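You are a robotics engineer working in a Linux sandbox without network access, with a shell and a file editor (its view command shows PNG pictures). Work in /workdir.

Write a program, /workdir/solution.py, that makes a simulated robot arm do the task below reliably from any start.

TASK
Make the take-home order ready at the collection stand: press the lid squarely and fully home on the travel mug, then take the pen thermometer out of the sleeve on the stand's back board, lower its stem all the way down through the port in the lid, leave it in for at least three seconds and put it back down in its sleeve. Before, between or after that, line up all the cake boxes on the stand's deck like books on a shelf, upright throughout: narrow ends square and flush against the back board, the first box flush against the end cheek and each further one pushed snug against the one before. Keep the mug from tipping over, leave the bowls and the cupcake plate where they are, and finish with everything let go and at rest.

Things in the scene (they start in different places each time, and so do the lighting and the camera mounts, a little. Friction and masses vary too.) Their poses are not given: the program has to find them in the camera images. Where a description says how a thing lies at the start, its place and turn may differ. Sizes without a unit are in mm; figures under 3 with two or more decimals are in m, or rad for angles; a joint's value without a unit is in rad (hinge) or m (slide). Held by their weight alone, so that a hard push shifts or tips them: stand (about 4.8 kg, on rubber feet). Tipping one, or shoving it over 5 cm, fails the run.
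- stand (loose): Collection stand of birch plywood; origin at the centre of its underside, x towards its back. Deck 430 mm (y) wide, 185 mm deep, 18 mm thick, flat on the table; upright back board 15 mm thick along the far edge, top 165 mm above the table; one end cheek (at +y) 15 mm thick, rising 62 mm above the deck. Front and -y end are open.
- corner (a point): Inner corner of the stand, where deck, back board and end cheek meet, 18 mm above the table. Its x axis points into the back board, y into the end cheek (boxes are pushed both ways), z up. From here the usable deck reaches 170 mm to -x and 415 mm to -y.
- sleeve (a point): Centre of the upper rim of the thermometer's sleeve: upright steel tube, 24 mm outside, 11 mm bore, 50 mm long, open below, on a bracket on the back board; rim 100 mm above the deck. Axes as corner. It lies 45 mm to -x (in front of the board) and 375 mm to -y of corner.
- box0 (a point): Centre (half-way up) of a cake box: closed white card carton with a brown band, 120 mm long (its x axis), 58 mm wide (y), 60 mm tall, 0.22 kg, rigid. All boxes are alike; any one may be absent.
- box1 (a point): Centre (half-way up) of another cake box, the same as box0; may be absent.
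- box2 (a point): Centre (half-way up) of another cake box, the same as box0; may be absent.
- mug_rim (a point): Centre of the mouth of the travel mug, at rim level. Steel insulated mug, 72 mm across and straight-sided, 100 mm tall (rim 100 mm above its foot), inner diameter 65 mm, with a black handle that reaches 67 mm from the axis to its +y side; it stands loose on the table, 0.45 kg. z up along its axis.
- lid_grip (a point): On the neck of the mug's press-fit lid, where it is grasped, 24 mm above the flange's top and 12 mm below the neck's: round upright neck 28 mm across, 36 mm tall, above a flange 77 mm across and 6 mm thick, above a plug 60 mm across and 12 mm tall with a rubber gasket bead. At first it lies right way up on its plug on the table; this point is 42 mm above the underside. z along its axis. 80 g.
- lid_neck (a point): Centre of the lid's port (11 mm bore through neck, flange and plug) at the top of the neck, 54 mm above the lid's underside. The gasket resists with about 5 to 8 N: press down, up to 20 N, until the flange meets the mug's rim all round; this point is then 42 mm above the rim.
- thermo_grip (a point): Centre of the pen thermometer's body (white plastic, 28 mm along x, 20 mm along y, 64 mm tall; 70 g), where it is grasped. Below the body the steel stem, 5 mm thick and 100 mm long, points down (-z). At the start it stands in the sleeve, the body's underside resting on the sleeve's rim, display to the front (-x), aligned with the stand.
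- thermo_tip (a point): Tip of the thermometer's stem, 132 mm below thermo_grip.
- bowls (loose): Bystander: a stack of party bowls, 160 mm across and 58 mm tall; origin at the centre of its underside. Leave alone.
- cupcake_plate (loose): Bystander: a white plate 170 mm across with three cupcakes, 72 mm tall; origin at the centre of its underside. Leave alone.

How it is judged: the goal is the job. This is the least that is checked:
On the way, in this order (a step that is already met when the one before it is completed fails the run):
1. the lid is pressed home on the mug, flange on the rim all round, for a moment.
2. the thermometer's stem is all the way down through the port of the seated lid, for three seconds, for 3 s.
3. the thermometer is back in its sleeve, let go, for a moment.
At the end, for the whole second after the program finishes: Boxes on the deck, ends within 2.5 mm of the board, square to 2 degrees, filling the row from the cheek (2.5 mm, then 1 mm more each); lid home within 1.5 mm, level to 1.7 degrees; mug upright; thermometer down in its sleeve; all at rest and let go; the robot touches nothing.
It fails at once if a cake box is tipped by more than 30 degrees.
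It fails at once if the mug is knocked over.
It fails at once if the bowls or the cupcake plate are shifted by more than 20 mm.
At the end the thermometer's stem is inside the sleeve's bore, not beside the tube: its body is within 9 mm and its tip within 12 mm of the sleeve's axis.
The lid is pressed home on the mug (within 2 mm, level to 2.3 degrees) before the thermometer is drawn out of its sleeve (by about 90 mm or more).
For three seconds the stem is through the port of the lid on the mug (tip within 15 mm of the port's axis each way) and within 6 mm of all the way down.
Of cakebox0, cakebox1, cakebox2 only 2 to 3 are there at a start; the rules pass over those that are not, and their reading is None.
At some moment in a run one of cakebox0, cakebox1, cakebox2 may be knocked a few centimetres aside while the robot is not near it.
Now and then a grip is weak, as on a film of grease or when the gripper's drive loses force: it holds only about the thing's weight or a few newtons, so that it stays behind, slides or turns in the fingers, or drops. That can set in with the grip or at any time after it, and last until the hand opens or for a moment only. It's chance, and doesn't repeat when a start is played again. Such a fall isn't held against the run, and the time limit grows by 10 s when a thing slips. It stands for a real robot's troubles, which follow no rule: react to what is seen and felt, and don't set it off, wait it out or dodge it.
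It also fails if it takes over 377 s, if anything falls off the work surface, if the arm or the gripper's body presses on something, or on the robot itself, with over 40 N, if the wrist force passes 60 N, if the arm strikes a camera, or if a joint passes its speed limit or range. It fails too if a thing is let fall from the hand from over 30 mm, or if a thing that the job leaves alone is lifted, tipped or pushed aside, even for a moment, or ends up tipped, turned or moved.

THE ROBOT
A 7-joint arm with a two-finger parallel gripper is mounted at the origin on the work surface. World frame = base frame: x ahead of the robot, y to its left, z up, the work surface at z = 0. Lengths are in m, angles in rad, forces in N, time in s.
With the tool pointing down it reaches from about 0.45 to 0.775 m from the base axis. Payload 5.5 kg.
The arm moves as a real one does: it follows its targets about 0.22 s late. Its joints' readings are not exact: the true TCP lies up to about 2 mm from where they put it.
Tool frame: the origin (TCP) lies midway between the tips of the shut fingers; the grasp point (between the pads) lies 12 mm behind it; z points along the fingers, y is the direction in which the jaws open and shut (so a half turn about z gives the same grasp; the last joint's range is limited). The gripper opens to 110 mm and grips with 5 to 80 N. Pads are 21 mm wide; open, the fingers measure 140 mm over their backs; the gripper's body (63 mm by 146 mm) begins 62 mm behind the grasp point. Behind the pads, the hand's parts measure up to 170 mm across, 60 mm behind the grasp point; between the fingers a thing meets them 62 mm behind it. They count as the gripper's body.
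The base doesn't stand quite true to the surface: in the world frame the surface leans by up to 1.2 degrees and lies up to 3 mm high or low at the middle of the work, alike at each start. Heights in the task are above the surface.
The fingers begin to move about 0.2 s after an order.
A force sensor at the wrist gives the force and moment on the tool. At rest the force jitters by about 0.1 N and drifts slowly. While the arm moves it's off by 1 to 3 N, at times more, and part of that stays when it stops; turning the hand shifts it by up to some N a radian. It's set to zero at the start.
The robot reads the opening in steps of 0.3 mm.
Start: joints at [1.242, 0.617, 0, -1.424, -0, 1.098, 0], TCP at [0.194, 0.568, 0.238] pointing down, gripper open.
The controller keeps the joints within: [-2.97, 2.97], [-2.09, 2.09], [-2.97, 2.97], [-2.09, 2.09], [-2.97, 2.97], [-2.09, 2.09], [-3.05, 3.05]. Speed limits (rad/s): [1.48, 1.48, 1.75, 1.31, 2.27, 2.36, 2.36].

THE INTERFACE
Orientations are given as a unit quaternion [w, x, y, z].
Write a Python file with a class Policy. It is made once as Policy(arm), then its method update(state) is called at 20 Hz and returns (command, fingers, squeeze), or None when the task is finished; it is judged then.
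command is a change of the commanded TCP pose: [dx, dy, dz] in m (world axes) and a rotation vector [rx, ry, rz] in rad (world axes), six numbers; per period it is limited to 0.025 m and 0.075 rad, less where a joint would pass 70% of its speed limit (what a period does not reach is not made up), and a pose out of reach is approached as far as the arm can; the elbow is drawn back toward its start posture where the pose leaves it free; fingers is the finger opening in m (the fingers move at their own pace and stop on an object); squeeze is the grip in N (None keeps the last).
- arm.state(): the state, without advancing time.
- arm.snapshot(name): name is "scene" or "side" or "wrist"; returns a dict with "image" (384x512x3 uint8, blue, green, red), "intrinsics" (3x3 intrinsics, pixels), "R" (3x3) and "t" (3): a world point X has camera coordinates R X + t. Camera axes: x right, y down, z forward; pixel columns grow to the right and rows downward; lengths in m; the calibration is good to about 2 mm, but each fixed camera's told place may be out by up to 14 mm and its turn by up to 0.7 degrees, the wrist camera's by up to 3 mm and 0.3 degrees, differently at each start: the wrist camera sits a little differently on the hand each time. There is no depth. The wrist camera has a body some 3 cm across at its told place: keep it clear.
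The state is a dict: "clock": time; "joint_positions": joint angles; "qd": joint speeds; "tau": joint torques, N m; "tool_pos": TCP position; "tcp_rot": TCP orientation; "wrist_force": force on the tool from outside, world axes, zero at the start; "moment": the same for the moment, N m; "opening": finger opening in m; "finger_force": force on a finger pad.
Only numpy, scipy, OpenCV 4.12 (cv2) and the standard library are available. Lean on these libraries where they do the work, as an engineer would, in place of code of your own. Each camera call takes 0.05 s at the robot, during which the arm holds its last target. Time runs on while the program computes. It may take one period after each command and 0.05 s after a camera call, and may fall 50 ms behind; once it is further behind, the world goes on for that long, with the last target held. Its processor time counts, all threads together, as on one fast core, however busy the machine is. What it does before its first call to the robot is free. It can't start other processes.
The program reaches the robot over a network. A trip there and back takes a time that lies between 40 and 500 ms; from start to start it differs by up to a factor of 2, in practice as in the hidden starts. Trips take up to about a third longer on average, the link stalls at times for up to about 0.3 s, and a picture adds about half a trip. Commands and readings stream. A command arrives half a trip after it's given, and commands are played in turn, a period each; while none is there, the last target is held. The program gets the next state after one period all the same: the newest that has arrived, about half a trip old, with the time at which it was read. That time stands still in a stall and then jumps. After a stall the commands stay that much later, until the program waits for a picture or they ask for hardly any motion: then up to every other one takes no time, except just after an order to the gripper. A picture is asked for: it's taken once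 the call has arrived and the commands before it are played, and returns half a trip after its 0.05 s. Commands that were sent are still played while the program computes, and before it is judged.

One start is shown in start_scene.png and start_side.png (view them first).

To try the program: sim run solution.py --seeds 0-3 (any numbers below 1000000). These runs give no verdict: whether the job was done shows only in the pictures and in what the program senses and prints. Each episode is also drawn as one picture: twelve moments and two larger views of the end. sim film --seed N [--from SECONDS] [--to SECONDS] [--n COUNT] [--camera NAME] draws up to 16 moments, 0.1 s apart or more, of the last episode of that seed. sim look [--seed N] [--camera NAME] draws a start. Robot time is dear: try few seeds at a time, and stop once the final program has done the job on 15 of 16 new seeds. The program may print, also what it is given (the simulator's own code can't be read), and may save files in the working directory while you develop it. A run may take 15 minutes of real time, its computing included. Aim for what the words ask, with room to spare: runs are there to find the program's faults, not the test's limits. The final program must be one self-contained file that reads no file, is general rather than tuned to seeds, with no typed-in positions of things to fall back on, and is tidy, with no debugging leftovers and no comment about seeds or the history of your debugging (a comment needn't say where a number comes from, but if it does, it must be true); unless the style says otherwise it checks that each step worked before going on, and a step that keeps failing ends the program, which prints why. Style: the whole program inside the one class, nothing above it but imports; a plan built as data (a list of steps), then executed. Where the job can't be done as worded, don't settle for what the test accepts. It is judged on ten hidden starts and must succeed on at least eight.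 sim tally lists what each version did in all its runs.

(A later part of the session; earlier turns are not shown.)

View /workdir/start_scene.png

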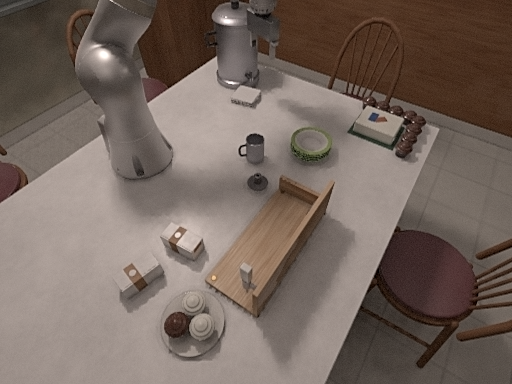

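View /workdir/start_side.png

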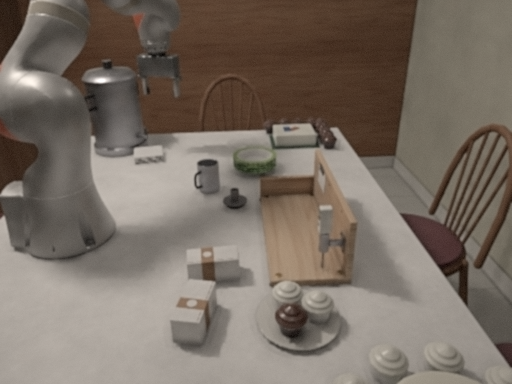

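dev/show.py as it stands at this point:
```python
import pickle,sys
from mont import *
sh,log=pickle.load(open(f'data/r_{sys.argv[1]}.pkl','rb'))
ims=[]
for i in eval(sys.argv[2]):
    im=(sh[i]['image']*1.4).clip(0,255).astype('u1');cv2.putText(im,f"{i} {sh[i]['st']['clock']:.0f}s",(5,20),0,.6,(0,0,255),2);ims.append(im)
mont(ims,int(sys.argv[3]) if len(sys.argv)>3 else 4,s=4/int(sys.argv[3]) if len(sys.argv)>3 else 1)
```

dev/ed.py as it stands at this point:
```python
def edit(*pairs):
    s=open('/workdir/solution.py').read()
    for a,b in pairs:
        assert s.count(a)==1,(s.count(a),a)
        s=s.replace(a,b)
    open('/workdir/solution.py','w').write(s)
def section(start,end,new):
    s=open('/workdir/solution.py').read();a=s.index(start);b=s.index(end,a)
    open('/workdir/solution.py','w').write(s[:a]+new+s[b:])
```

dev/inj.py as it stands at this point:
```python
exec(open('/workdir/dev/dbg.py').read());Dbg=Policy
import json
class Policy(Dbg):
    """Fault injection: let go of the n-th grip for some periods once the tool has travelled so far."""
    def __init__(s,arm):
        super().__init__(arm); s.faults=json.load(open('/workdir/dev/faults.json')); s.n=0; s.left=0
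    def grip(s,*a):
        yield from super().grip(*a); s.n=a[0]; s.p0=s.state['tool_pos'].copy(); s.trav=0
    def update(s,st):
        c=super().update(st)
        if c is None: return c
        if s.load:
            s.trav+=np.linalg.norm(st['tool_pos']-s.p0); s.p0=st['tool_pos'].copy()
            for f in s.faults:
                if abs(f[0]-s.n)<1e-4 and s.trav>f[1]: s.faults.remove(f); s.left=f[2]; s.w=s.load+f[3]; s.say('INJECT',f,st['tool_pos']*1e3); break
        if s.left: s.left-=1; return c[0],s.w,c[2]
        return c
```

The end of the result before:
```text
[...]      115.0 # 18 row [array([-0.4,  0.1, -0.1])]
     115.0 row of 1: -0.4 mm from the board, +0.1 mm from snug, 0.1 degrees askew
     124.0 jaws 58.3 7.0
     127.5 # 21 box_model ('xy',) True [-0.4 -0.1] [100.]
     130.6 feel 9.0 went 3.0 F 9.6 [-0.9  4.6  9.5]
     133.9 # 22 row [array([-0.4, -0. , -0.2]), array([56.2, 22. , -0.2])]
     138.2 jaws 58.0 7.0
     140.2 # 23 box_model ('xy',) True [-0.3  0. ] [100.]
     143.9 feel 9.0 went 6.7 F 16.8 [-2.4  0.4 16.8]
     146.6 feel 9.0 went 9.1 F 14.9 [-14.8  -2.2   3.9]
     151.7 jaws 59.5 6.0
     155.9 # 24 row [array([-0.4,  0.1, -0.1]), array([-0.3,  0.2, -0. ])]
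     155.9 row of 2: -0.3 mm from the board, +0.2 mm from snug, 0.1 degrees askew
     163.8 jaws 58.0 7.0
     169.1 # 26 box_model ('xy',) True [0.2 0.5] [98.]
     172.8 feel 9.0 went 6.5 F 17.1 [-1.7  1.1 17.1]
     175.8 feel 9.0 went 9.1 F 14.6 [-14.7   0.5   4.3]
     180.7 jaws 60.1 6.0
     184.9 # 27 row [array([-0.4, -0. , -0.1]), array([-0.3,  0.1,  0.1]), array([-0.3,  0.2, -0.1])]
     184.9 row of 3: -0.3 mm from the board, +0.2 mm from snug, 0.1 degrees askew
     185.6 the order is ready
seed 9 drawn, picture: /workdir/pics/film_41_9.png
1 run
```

```bash
cd /workdir/dev; python3 show.py b951138 "[17,18,19,22,23,16]" 3; python3 - <<'E'
from ed import *
section('        angles = np.unwrap(','        seconds = max(','''        poses = self.path(start, end, np.linspace(0, 1, 7))
        angles = np.unwrap([self.joints(pose) for pose in poses], axis=0)
        sweep = 6 * np.max(np.abs(np.diff(angles, axis=0)) / (0.8, 0.8, 0.72, 1.0, 1.2, 1.25))
        steps = np.array([self.difference(a, b) for a, b in zip(poses, poses[1:])])
        length, turn = np.linalg.norm(steps.reshape(-1, 2, 3), axis=2).sum(0)
''')
E
```

View /workdir/m.png

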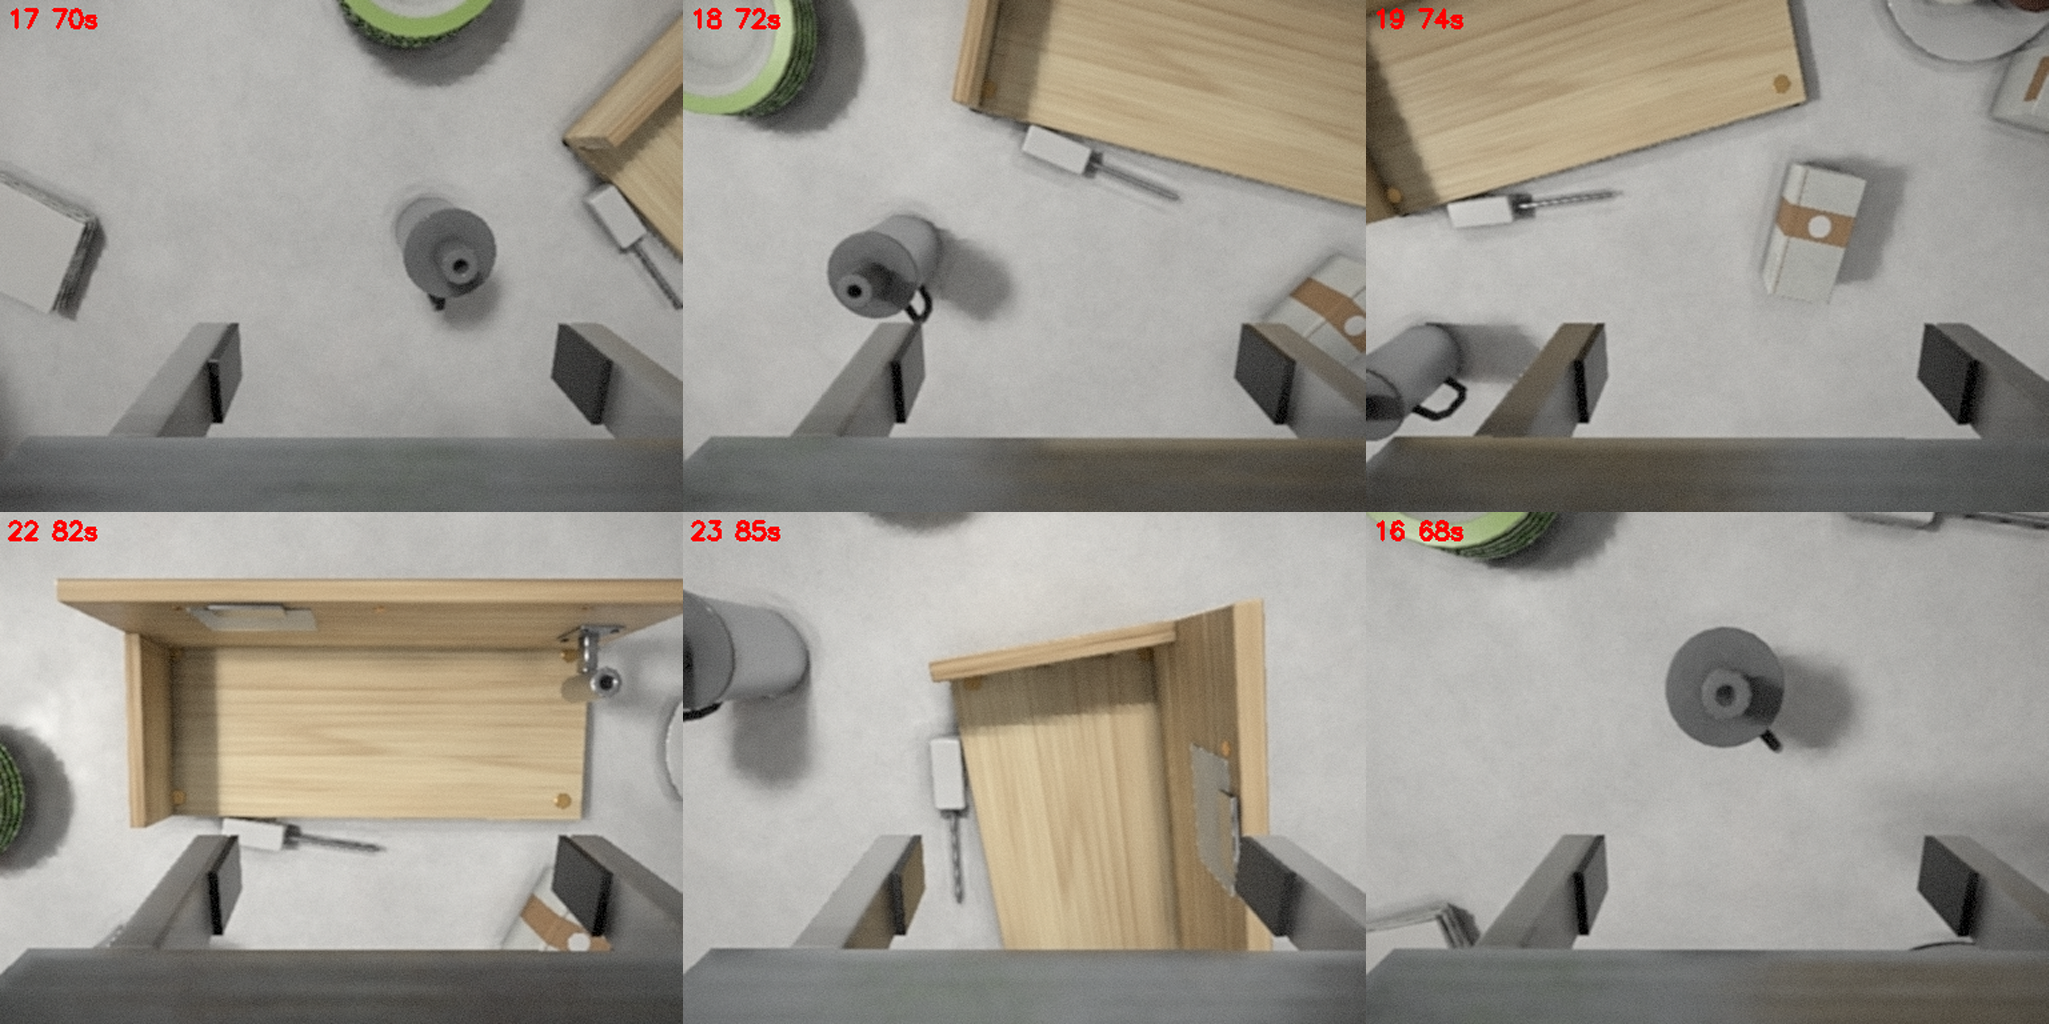

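```bash
cd /workdir; sed -n '/def press_lid/,/def insert_pen/p' solution.py; sed -n '/keeping clear/,/- geometry/p' solution.py; python3 -m pyflakes solution.py; awk 'length>112{print FILENAME": "FNR": "length}' solution.py
```

```bash
cd /workdir; echo '[[0.020,0.16,8,0.002]]' > dev/faults.json; sim run dev/inj.py --seeds 4 2>&1 | cut -c1-150
```

```text
    def press_lid(self, stroke, rest):
        """Press until the force is well above the gasket's; returns the force reached."""
        force = yield from self.feel((0, 0, -1), stroke + 0.005, 0.006, 11, rest)
        if force < 10:
            self.squeeze *= 1.25
            force = yield from self.feel((0, 0, -1), 0.002, 0.003, 11, rest)
        return force

    def lid_on_mug(self):
        """The pose of the lid on the mug, seen from two sides."""
        above = self.down(*self.mug[:2, 3], self.CRUISE - 0.02, self.heading(self.stand))
        self.width_goal = self.WIDE
        views = []
        for pose in (above, above @ self.pose(0.03, -0.07, -0.02)):
            views.append((yield from self.look(self.pulled_in(pose))))
        guesses = [self.mug @ self.pose(z=self.RIM - self.PLUG + rise, pitch=0.2 * i, roll=0.2 * j)
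                   for rise in (0, 0.01) for i, j in ((0, 0), (1, 0), (-1, 0), (0, 1), (0, -1))]
        lid = self.best_fit(views, guesses, self.lid_model, "xyzPR", (14, 6, 3, 2))
        if lid is None:
            raise RuntimeError("the lid is not on the mug")
        return lid

    def search_lid(self):
        """Find the lid again: where it lay, on the mug if that is covered, or elsewhere on the table."""
        self.width_goal = self.WIDE
        view = yield from self.look(self.down(*self.lid[:2, 3], self.CRUISE, self.heading(self.stand)))
        lid = self.best_fit([view], [self.lid], self.lid_model)
        if lid is not None and lid[2, 3] < self.PLUG and self.fit_share(view, lid, self.port_model) > 0.8:
            self.lid = lid
            return
        view = yield from self.look(self.down(*self.mug[:2, 3], self.CRUISE, self.heading(self.stand)))
        if self.fit_share(view, self.mug, self.mug_model) < 0.75:
            try:
                self.lid = yield from self.lid_on_mug()
                return
            except RuntimeError:
                pass
        views = [view] + (yield from self.sweep())
        self.mug = self.find_mug(views)
        self.lid = self.find_lid(views)

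    # ------------------------------------------------------------------ thermometer

    def sleeve(self):
        return self.stand @ self.pose(*self.SLEEVE)

    def port(self):
        return self.lid @ self.pose(z=self.NECK, yaw=self.heading(self.stand))

    def probe_mug(self):
        """Keep the stem all the way down in the mug for well over three seconds."""
        if not self.load:
            yield from self.take_pen()
        yield from self.insert_pen(self.port())
        yield from self.wait(3.6)

    def stow_pen(self):
        if not self.load:
            yield from self.take_pen()
        yield from self.insert_pen(self.sleeve())
        yield from self.release(0.045)
        if (yield from self.pen_standing_in(self.sleeve(), self.pen_over_wood)) is None:
            raise RuntimeError("the thermometer is not in its sleeve")

    def pen_standing_in(self, mouth, model):
        """The thermometer's pose if it stands in this mouth, else None."""
        self.width_goal = self.WIDE
        above = self.pulled_in(mouth @ self.down(-0.06, -0.018, 0.105))
        yield from self.retreat(above[2, 3])
        view = yield from self.look(above)
        if self.fit_share(view, mouth @ self.pose(z=-self.NECK), self.port_model) > 0.8:
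            return None
        guesses = [mouth @ self.pose(yaw=yaw) for yaw in (0, 0.4, -0.4, 0.8, -0.8, 1.2, -1.2, 1.57)]
        pen = self.best_fit([view], guesses, model, "xyYS", (10, 4, 2))
        return pen if pen is not None and self.apart(pen, mouth) < 0.006 else None

    def take_pen(self):
        """Grasp the thermometer from above, wherever it is."""
        pen = yield from self.pen_standing_in(self.sleeve(), self.pen_over_wood)
        if pen is None:
            pen = yield from self.pen_standing_in(self.port(), self.pen_over_lid)
        if pen is None:
            yield from self.rescue_pen()
            pen = yield from self.pen_standing_in(self.port(), self.pen_over_lid)
        if pen is None:
            raise RuntimeError("the thermometer is lost")
        pen = self.pose(*pen[:3, 3], self.facing(pen, np.pi))
        grasp = pen @ self.down(z=self.PEN_GRIP)
        self.width_goal = 0.045
        yield from self.glide(self.raised(grasp, self.here()[2, 3]))
        yield from self.move(grasp)
        yield from self.grip(0.020)
        self.pen_in_hand = np.linalg.inv(grasp) @ pen

    def insert_pen(self, mouth):
    # ------------------------------------------------------------------ keeping clear

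    def obstacles(self, row=(), mug=True, but=None):
        """Known things as (pose, block, radius by which the block is widened)."""
        found = [(self.stand, block, 0) for block in self.STAND]
        found += [(box, self.BOX, 0) for box in (*self.loose, *row) if box is not but]
        found.append((self.sleeve(), ((-0.014, -0.014, -0.1), (0.045, 0.014, 0.064)), 0))
        if mug:
            posts = [(0.039, self.RIM), (0.067, self.RIM - 0.008)]
            if self.lid[2, 3] > self.PLUG:
                posts += [(0.039, self.RIM + 0.006), (0.014, self.RIM + 0.042)]
            found += [(self.mug, ((0, 0, 0), (0, 0, top)), radius) for radius, top in posts]
        return found

    def choose(self, routes, opening, obstacles, margin=0.012, loads=()):
        """The first route (a list of tool poses) that is within reach and clears the obstacles."""
        camera = np.linalg.inv(self.mount)[:3, 3]
        blocks = (*self.hand_blocks(opening), (camera - 0.016, camera + 0.016))
        points = np.vstack([self.grid(block, 0.012) for block in blocks]
                           + [self.apply(pose, self.grid(block, 0.012)) for pose, block in loads])
        best, most = None, 0.001
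        for route in routes:
            poses = route + [pose for start, end in zip(route, route[1:])
                             for pose in self.path(start, end, np.linspace(0.04, 0.96, 24))]
            if not all(self.reachable(self.table @ pose) for pose in route):
                continue
            swept = np.vstack([self.apply(pose, points) for pose in poses])
            room = np.inf
            for pose, (low, high), radius in obstacles:
                local = self.apply(np.linalg.inv(pose), swept)
                out = local - np.clip(local, low, high)
                sideways = np.maximum(np.hypot(out[:, 0], out[:, 1]) - radius, 0)
                room = min(room, np.hypot(sideways, out[:, 2]).min())
            if room >= margin:
                return route
            if room > most:
                best, most = route, room
        if best is None:
            raise RuntimeError("there is no room for the hand")
        return best

    def within_reach(self, place):
        return 0.35 < np.hypot(*place[:2, 3]) < 0.8

    def pulled_in(self, tool):
        """The tool pose moved along its bearing into the arm's comfortable reach."""
        tool = tool.copy()
        radius = np.hypot(*tool[:2, 3])
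        tool[:2, 3] *= np.clip(radius, 0.41, 0.74) / radius
        return tool

    def tipped_out(self, tool, angle):
        """The tool turned about its tip so that the wrist is further from the base."""
        frame = self.pose(*tool[:3, 3], np.arctan2(tool[1, 3], tool[0, 3]))
        return frame @ self.pose(pitch=angle) @ np.linalg.inv(frame) @ tool

    def held_pose(self, grasp, thing):
        """An upright thing's pose in the hand once the pads have squared it, x along the pads."""
        yaw = self.heading(grasp)
        lean = np.arcsin(grasp[:2, 2] @ (np.cos(yaw), np.sin(yaw)))
        return np.linalg.inv(self.down(*grasp[:3, 3], yaw, lean)) @ self.pose(*thing[:3, 3], yaw)

    def facing(self, thing, period):
        """The heading of a symmetric thing that points most nearly away from the base."""
        bearing = np.arctan2(thing[1, 3], thing[0, 3])
        return bearing + self.wrap(self.heading(thing) - bearing, period)

    # ------------------------------------------------------------------ gripper and touch

    def jaws(self, width, squeeze=None):
        """Move the fingers until they get to the width or stop on something."""
        self.width_goal, self.squeeze = width, squeeze or self.squeeze
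        began = since = self.state["clock"]
        first = last = self.state["opening"]
        while abs(self.state["opening"] - width) > 0.0015:
            now, opening = self.state["clock"], self.state["opening"]
            if abs(opening - last) > 0.0004:
                last, since = opening, now
            stopped = self.state["finger_force"] > 0.7 * self.squeeze and abs(opening - first) > 0.002
            if now > since + 0.2 and (stopped or now > began + 2):
                return
            yield from self.tick()

    def grip(self, width, tolerance=0.004):
        """Close lightly on a thing of this width."""
        yield from self.jaws(width - 0.012, self.LIGHT)
        opening, force = self.state["opening"], self.state["finger_force"]
        if abs(opening - width) > tolerance or force < 0.85 * self.LIGHT:
            yield from self.release(width + 0.011)
            raise RuntimeError(f"poor grip: {opening * 1000:.0f} mm, {force:.1f} N")
        # Should the thing drop, the fingers stay apart and cannot come down on top of it.
        self.load = min(opening, width)
        self.width = self.width_goal = self.load - 0.001

    def release(self, width, height=CRUISE - 0.02):
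        self.load = self.pen_in_hand = None
        self.width = self.state["opening"]
        yield from self.jaws(width, 10)
        yield from self.glide(self.raised(self.here(), max(height, self.here()[2, 3])))

    def retreat(self, height=CRUISE):
        """Straight up to a height at which the empty hand clears everything."""
        if self.here()[2, 3] < height - 0.001:
            yield from self.glide(self.raised(self.here(), height))

    def force(self):
        """The wrist force at rest."""
        readings = []
        for _ in range(4):
            yield from self.tick()
            readings.append(self.state["wrist_force"])
        return np.mean(readings, axis=0)

    def feel(self, direction, distance, speed, limit, rest):
        """Creep until the force against the motion passes the limit; returns the greatest force."""
        direction = self.table[:3, :3] @ direction
        step, peak = self.pose(*(direction * speed / 20)), 0.0
        for _ in range(round(distance / speed * 20)):
            yield from self.tick(step @ self.goal)
            peak = max(peak, (rest - self.state["wrist_force"]) @ direction)
            if peak > limit:
                break
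        yield from self.arrive(pressing=True)
        return max(peak, (rest - self.state["wrist_force"]) @ direction)

    # ------------------------------------------------------------------ motion

    def tool_in_base(self):
        matrix = np.eye(4)
        matrix[:3, :3] = Rotation.from_quat(self.state["tcp_rot"], scalar_first=True).as_matrix()
        matrix[:3, 3] = self.state["tool_pos"]
        return matrix

    def here(self):
        """The commanded tool pose."""
        return np.linalg.inv(self.table) @ self.goal

    def down(self, x=0.0, y=0.0, z=0.0, yaw=0.0, lean=0.0):
        """Tool pointing down, its camera towards yaw; lean tips the hand away from the camera."""
        return self.pose(x, y, z, yaw, -lean) @ np.diag([-1.0, 1, -1, 1])

    @staticmethod
    def difference(start, end):
        turn = Rotation.from_matrix(end[:3, :3] @ start[:3, :3].T)
        return np.r_[end[:3, 3] - start[:3, 3], turn.as_rotvec()]

    def joints(self, tool):
        """Base, shoulder, elbow, wrist and last joint angle, with the elbow kept upright."""
        wrist = tool[:3, 3] - 0.283 * tool[:3, 2] - (0, 0, 0.36)
        base, span = np.arctan2(wrist[1], wrist[0]), np.linalg.norm(wrist)
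        elbow = np.arccos(np.clip((span ** 2 - 0.42 ** 2 - 0.4 ** 2) / (2 * 0.42 * 0.4), -1, 1))
        shoulder = np.arccos(wrist[2] / span) - np.arcsin(0.4 * np.sin(elbow) / span)
        forearm = self.pose(yaw=base, pitch=shoulder + elbow)
        roll, bend, last = Rotation.from_matrix(forearm[:3, :3].T @ tool[:3, :3]).as_euler("ZYZ")
        return np.array([base, shoulder, elbow, roll, bend, last])

    def reachable(self, tool):
        _, _, elbow, _, bend, last = self.joints(tool)
        return 0.35 < elbow < 2.08 and 0.15 < bend < 2.0 and abs(last) < 2.6

    def path(self, start, end, shares):
        """Poses on a line that comes no nearer the base than its ends; the last joint avoids its stop."""
        ends = np.array([start[:3, 3], end[:3, 3]])
        bearings, nearest = np.arctan2(ends[:, 1], ends[:, 0]), np.hypot(ends[:, 0], ends[:, 1]).min()
        yaws = bearings + self.wrap([self.heading(start), self.heading(end)] - bearings)
        first, last = ((self.pose(yaw=-yaw) @ pose)[:3, :3] for pose, yaw in zip((start, end), yaws))
        tilt = Rotation.from_matrix(last @ first.T).as_rotvec()
        poses = []
        for share in shares:
            pose = self.pose(*(ends[0] + share * (ends[1] - ends[0])), yaws[0] + share * (yaws[1] - yaws[0]))
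            pose[:2, 3] *= max(nearest / np.hypot(*pose[:2, 3]), 1)
            pose[:3, :3] = pose[:3, :3] @ Rotation.from_rotvec(share * tilt).as_matrix() @ first
            poses.append(pose)
        return poses

    def tick(self, goal=None):
        """One period: send the step to a new goal (base frame), and notice a lost load."""
        goal = self.goal if goal is None else goal
        step, self.goal = self.difference(self.goal, goal), goal
        yield step
        if self.load and self.state["opening"] < self.load - 0.0005 and self.state["finger_force"] < 0.05:
            self.load = self.pen_in_hand = None
            raise RuntimeError("it slipped out of the fingers")

    def wait(self, seconds):
        until = self.state["clock"] + seconds
        while self.state["clock"] < until:
            yield from self.tick()

    def glide(self, target, speed=0.35):
        """Send a smooth move that keeps every joint well below its speed limit."""
        start, end = self.goal, self.table @ target
        poses = self.path(start, end, np.linspace(0, 1, 7))
        angles = np.unwrap([self.joints(pose) for pose in poses], axis=0)
        sweep = 6 * np.max(np.abs(np.diff(angles, axis=0)) / (0.8, 0.8, 0.72, 1.0, 1.2, 1.25))
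        steps = np.array([self.difference(a, b) for a, b in zip(poses, poses[1:])])
        length, turn = np.linalg.norm(steps.reshape(-1, 2, 3), axis=2).sum(0)
        seconds = max(1.5 * max(length / speed, turn / 1.3, sweep), 2.6 * np.sqrt(length), 0.2)
        share = np.linspace(0, 1, int(seconds * 20) + 2)[1:]
        for share in share ** 2 * (3 - 2 * share):
            yield from self.tick(self.path(start, end, [share])[0])

    def arrive(self, pressing=False):
        """Wait for the arm to reach its goal. If it rests elsewhere, that becomes the goal."""
        began = rest_time = self.state["clock"]
        rest = self.tool_in_base()
        scale = np.array([0.0003] * 3 + [0.002] * 3)
        while True:
            tool, now = self.tool_in_base(), self.state["clock"]
            if np.linalg.norm(self.difference(tool, rest) / scale) > 0.5:
                rest, rest_time = tool, now
            error = np.linalg.norm(self.difference(tool, self.goal) / scale)
            if error < 1 or (pressing and error < 7 and now > max(began, rest_time) + 0.3):
                return True
            if now > max(began + 1.5, rest_time + 0.5):
                self.goal = tool
                return False
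            yield from self.tick()

    def move(self, target, speed=0.35):
        for _ in range(3):
            yield from self.glide(target, speed)
            if (yield from self.arrive()):
                return
        raise RuntimeError("the arm does not get where it is sent")

    def look(self, target=None):
        if target is not None:
            yield from self.move(target)
        yield from self.wait(0.1)
        return self.view("wrist")

    # ------------------------------------------------------------------ geometry
solution.py: 194: 114
solution.py: 278: 116
solution.py: 534: 113
```

```text
seed 4: ran (331.12 s, 20.24 s of it while the program computed)
  peaks (forces smoothed over 0.04 s; joint_speed as a share of its limit): {'wrist_N': 15.98, 'joint_speed': 0.6}
  printed:
      17.0 # 8 mug_model ('xyS',) True [  0.8   0.4 -20. ] [100. 100.   0.   0.   0.   0.   0.]
      17.0 # 8 lid_model ('xyS',) True [ 0.2 -0.9 25.1] [82. 82. 57.  0.  0.  0. 72.]
      17.0 key 78f6b40 table [ -1.5 -12.6 999.9   2.3] trim [ 0.3  0.4  2.1 -5.6  1.4 -3.6  2.7] things 4
      23.9 # 9 mug_model ('xyS',) True [  0.9  -0.1 -22.1] [100.]
      25.8 # 10 lid_model ('xy',) True [ 0.6 -0. ] [89.]
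      28.6 jaws 28.1 7.0
      36.4 feel 19.0 went 18.9 F 15.9 [-0.7 -0.4 15.9]
      40.2 # 12 lid_model ('xyzPR',) True [  0.6  -0.4  -1.1 -10.6  -1.9] [99. 92.]
      40.2 lid pressed with 16 N; seen -1.1 mm from home, 0.6 degrees from level
      44.1 # 13 pen_over_wood ('xyYS',) True [-1.1  0.6 -0.1  0.9] [94.]
      47.2 jaws 19.8 7.0
      48.9 INJECT [0.02, 0.16, 8, 0.002] [ 628.8 -197.8  293.7]
      49.2 finger force 0.0
      49.7 try 1 to put the thermometer through the lid failed: it slipped out of the fingers
      72.5 hint 0.585 [612.  64.   0.] -1.05
      72.5 hint 0.68 [612.  60.  18.] -1.05
      82.7 jaws 28.4 6.8
      95.4 jaws 28.1 6.9
     103.8 feel 11.0 went 10.9 F 0.6 [-0.4  0.  -0.1]
     106.9 feel 87.1 went 87.5 F 0.6 [-0.   0.2 -0.1]
     109.6 feel 16.0 went 7.4 F 16.0 [ 2.4  2.  16. ]
     114.4 # 23 pen_over_lid ('xyYS',) False [-4.  -1.9 -4.9 -0.3] [41.]
     114.4 try 2 to put the thermometer through the lid failed: the thermometer is lost
     122.8 # 25 pen_over_lid ('xyYS',) False [ -4.   -2.  -14.8  -0. ] [41.]
     139.3 hint 0.317 [288. 328.   0.] -1.83
     139.3 hint 0.299 [360. 240.  18.] 3.14
     139.3 try 3 to put the thermometer through the lid failed: the thermometer is nowhere to be seen
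     150.6 # 34 pen_over_lid ('xyYS',) False [-4.  -2.  -7.5 -0.8] [43.]
     166.8 hint 0.325 [288. 328.   0.] -1.83
     166.8 hint 0.305 [390. 224.  18.] -3.01
     166.8 try 4 to put the thermometer through the lid failed: the thermometer is nowhere to be seen
     178.0 # 43 pen_over_lid ('xyYS',) True [-4.  -2.  -9.3 -0. ] [41.]
     181.1 jaws 20.1 6.9
     185.2 feel 11.0 went 10.9 F 0.5 [-0.4  0.2  0.3]
     188.3 feel 87.1 went 87.5 F 0.9 [0.  0.  0.2]
     190.8 feel 16.0 went 7.0 F 16.2 [-1.1 -1.7 16.2]
     202.0 feel 11.0 went 10.9 F 0.5 [ 0.2 -0.   0.2]
     205.5 feel 87.1 went 87.5 F 12.5 [-2.9  1.  12.5]
     205.9 feel 16.0 went 0.2 F 14.5 [-3.4  1.  14.5]
     209.0 # 44 pen_over_wood ('xyYS',) True [ 1.2 -0.1  4.1  7.9] [93.]
     215.4 jaws 58.0 7.0
     222.7 feel 9.0 went 5.5 F 17.7 [-2.1 -2.6 17.8]
     225.6 feel 9.0 went 9.1 F 13.8 [-13.8   0.6   4.8]
     230.6 jaws 58.9 6.0
     234.2 # 47 row [array([-0.1, -0.1, -0.1])]
     234.2 row of 1: -0.1 mm from the board, -0.1 mm from snug, 0.1 degrees askew
     240.3 jaws 58.0 7.0
     243.7 # 49 box_model ('xy',) True [-0.1 -0.5] [100.]
     246.8 feel 9.0 went 4.0 F 17.3 [-3.3 -1.1 17.3]
     249.5 feel 9.0 went 9.1 F 14.3 [-14.3   0.6   4.3]
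     254.2 jaws 58.9 6.0
     258.2 # 50 row [array([-0.1,  0. , -0.2]), array([ 86. , -46.4,  -0.3]), array([ -0.1, -57.8,   0.2])]
     270.7 # 51 row [array([-0.2,  0.1, -0.1]), array([ 86. , -10.2,  -0.2]), array([ -0.3, -57.7,  -0.1])]
     276.6 try 1 to line up the second box failed: poor grip: 47 mm, 0.0 N
     278.4 # 52 row [array([-0.1, -0.2, -0.1]), array([ 86. , -46.4,  -0.4]), array([ -0.2, -57.9,  -0.1])]
     291.2 # 53 row [array([-0.2,  0.1, -0.1]), array([ 86. , -46.4,  -0.3]), array([ -0.2, -57.7,  -0.1])]
     304.1 # 54 row [array([-0.2,  0.1, -0.1]), array([ 85.9, -51.1,  -0.3]), array([ -0.2, -57.7,  -0.1])]
     316.6 # 55 row [array([-0.2,  0.1, -0.1]), array([ 86. , -51.1,  -0.3]), array([ -0.3, -57.7,  -0.2])]
     329.0 # 56 row [array([-0.2,  0.2, -0.1]), array([-0.3,  0.3, -0.1])]
     329.0 row of 2: -0.2 mm from the board, +0.3 mm from snug, 0.1 degrees askew
     329.6 the order is ready
seed 4 drawn, picture: /workdir/pics/film_42_4.png
1 run
```

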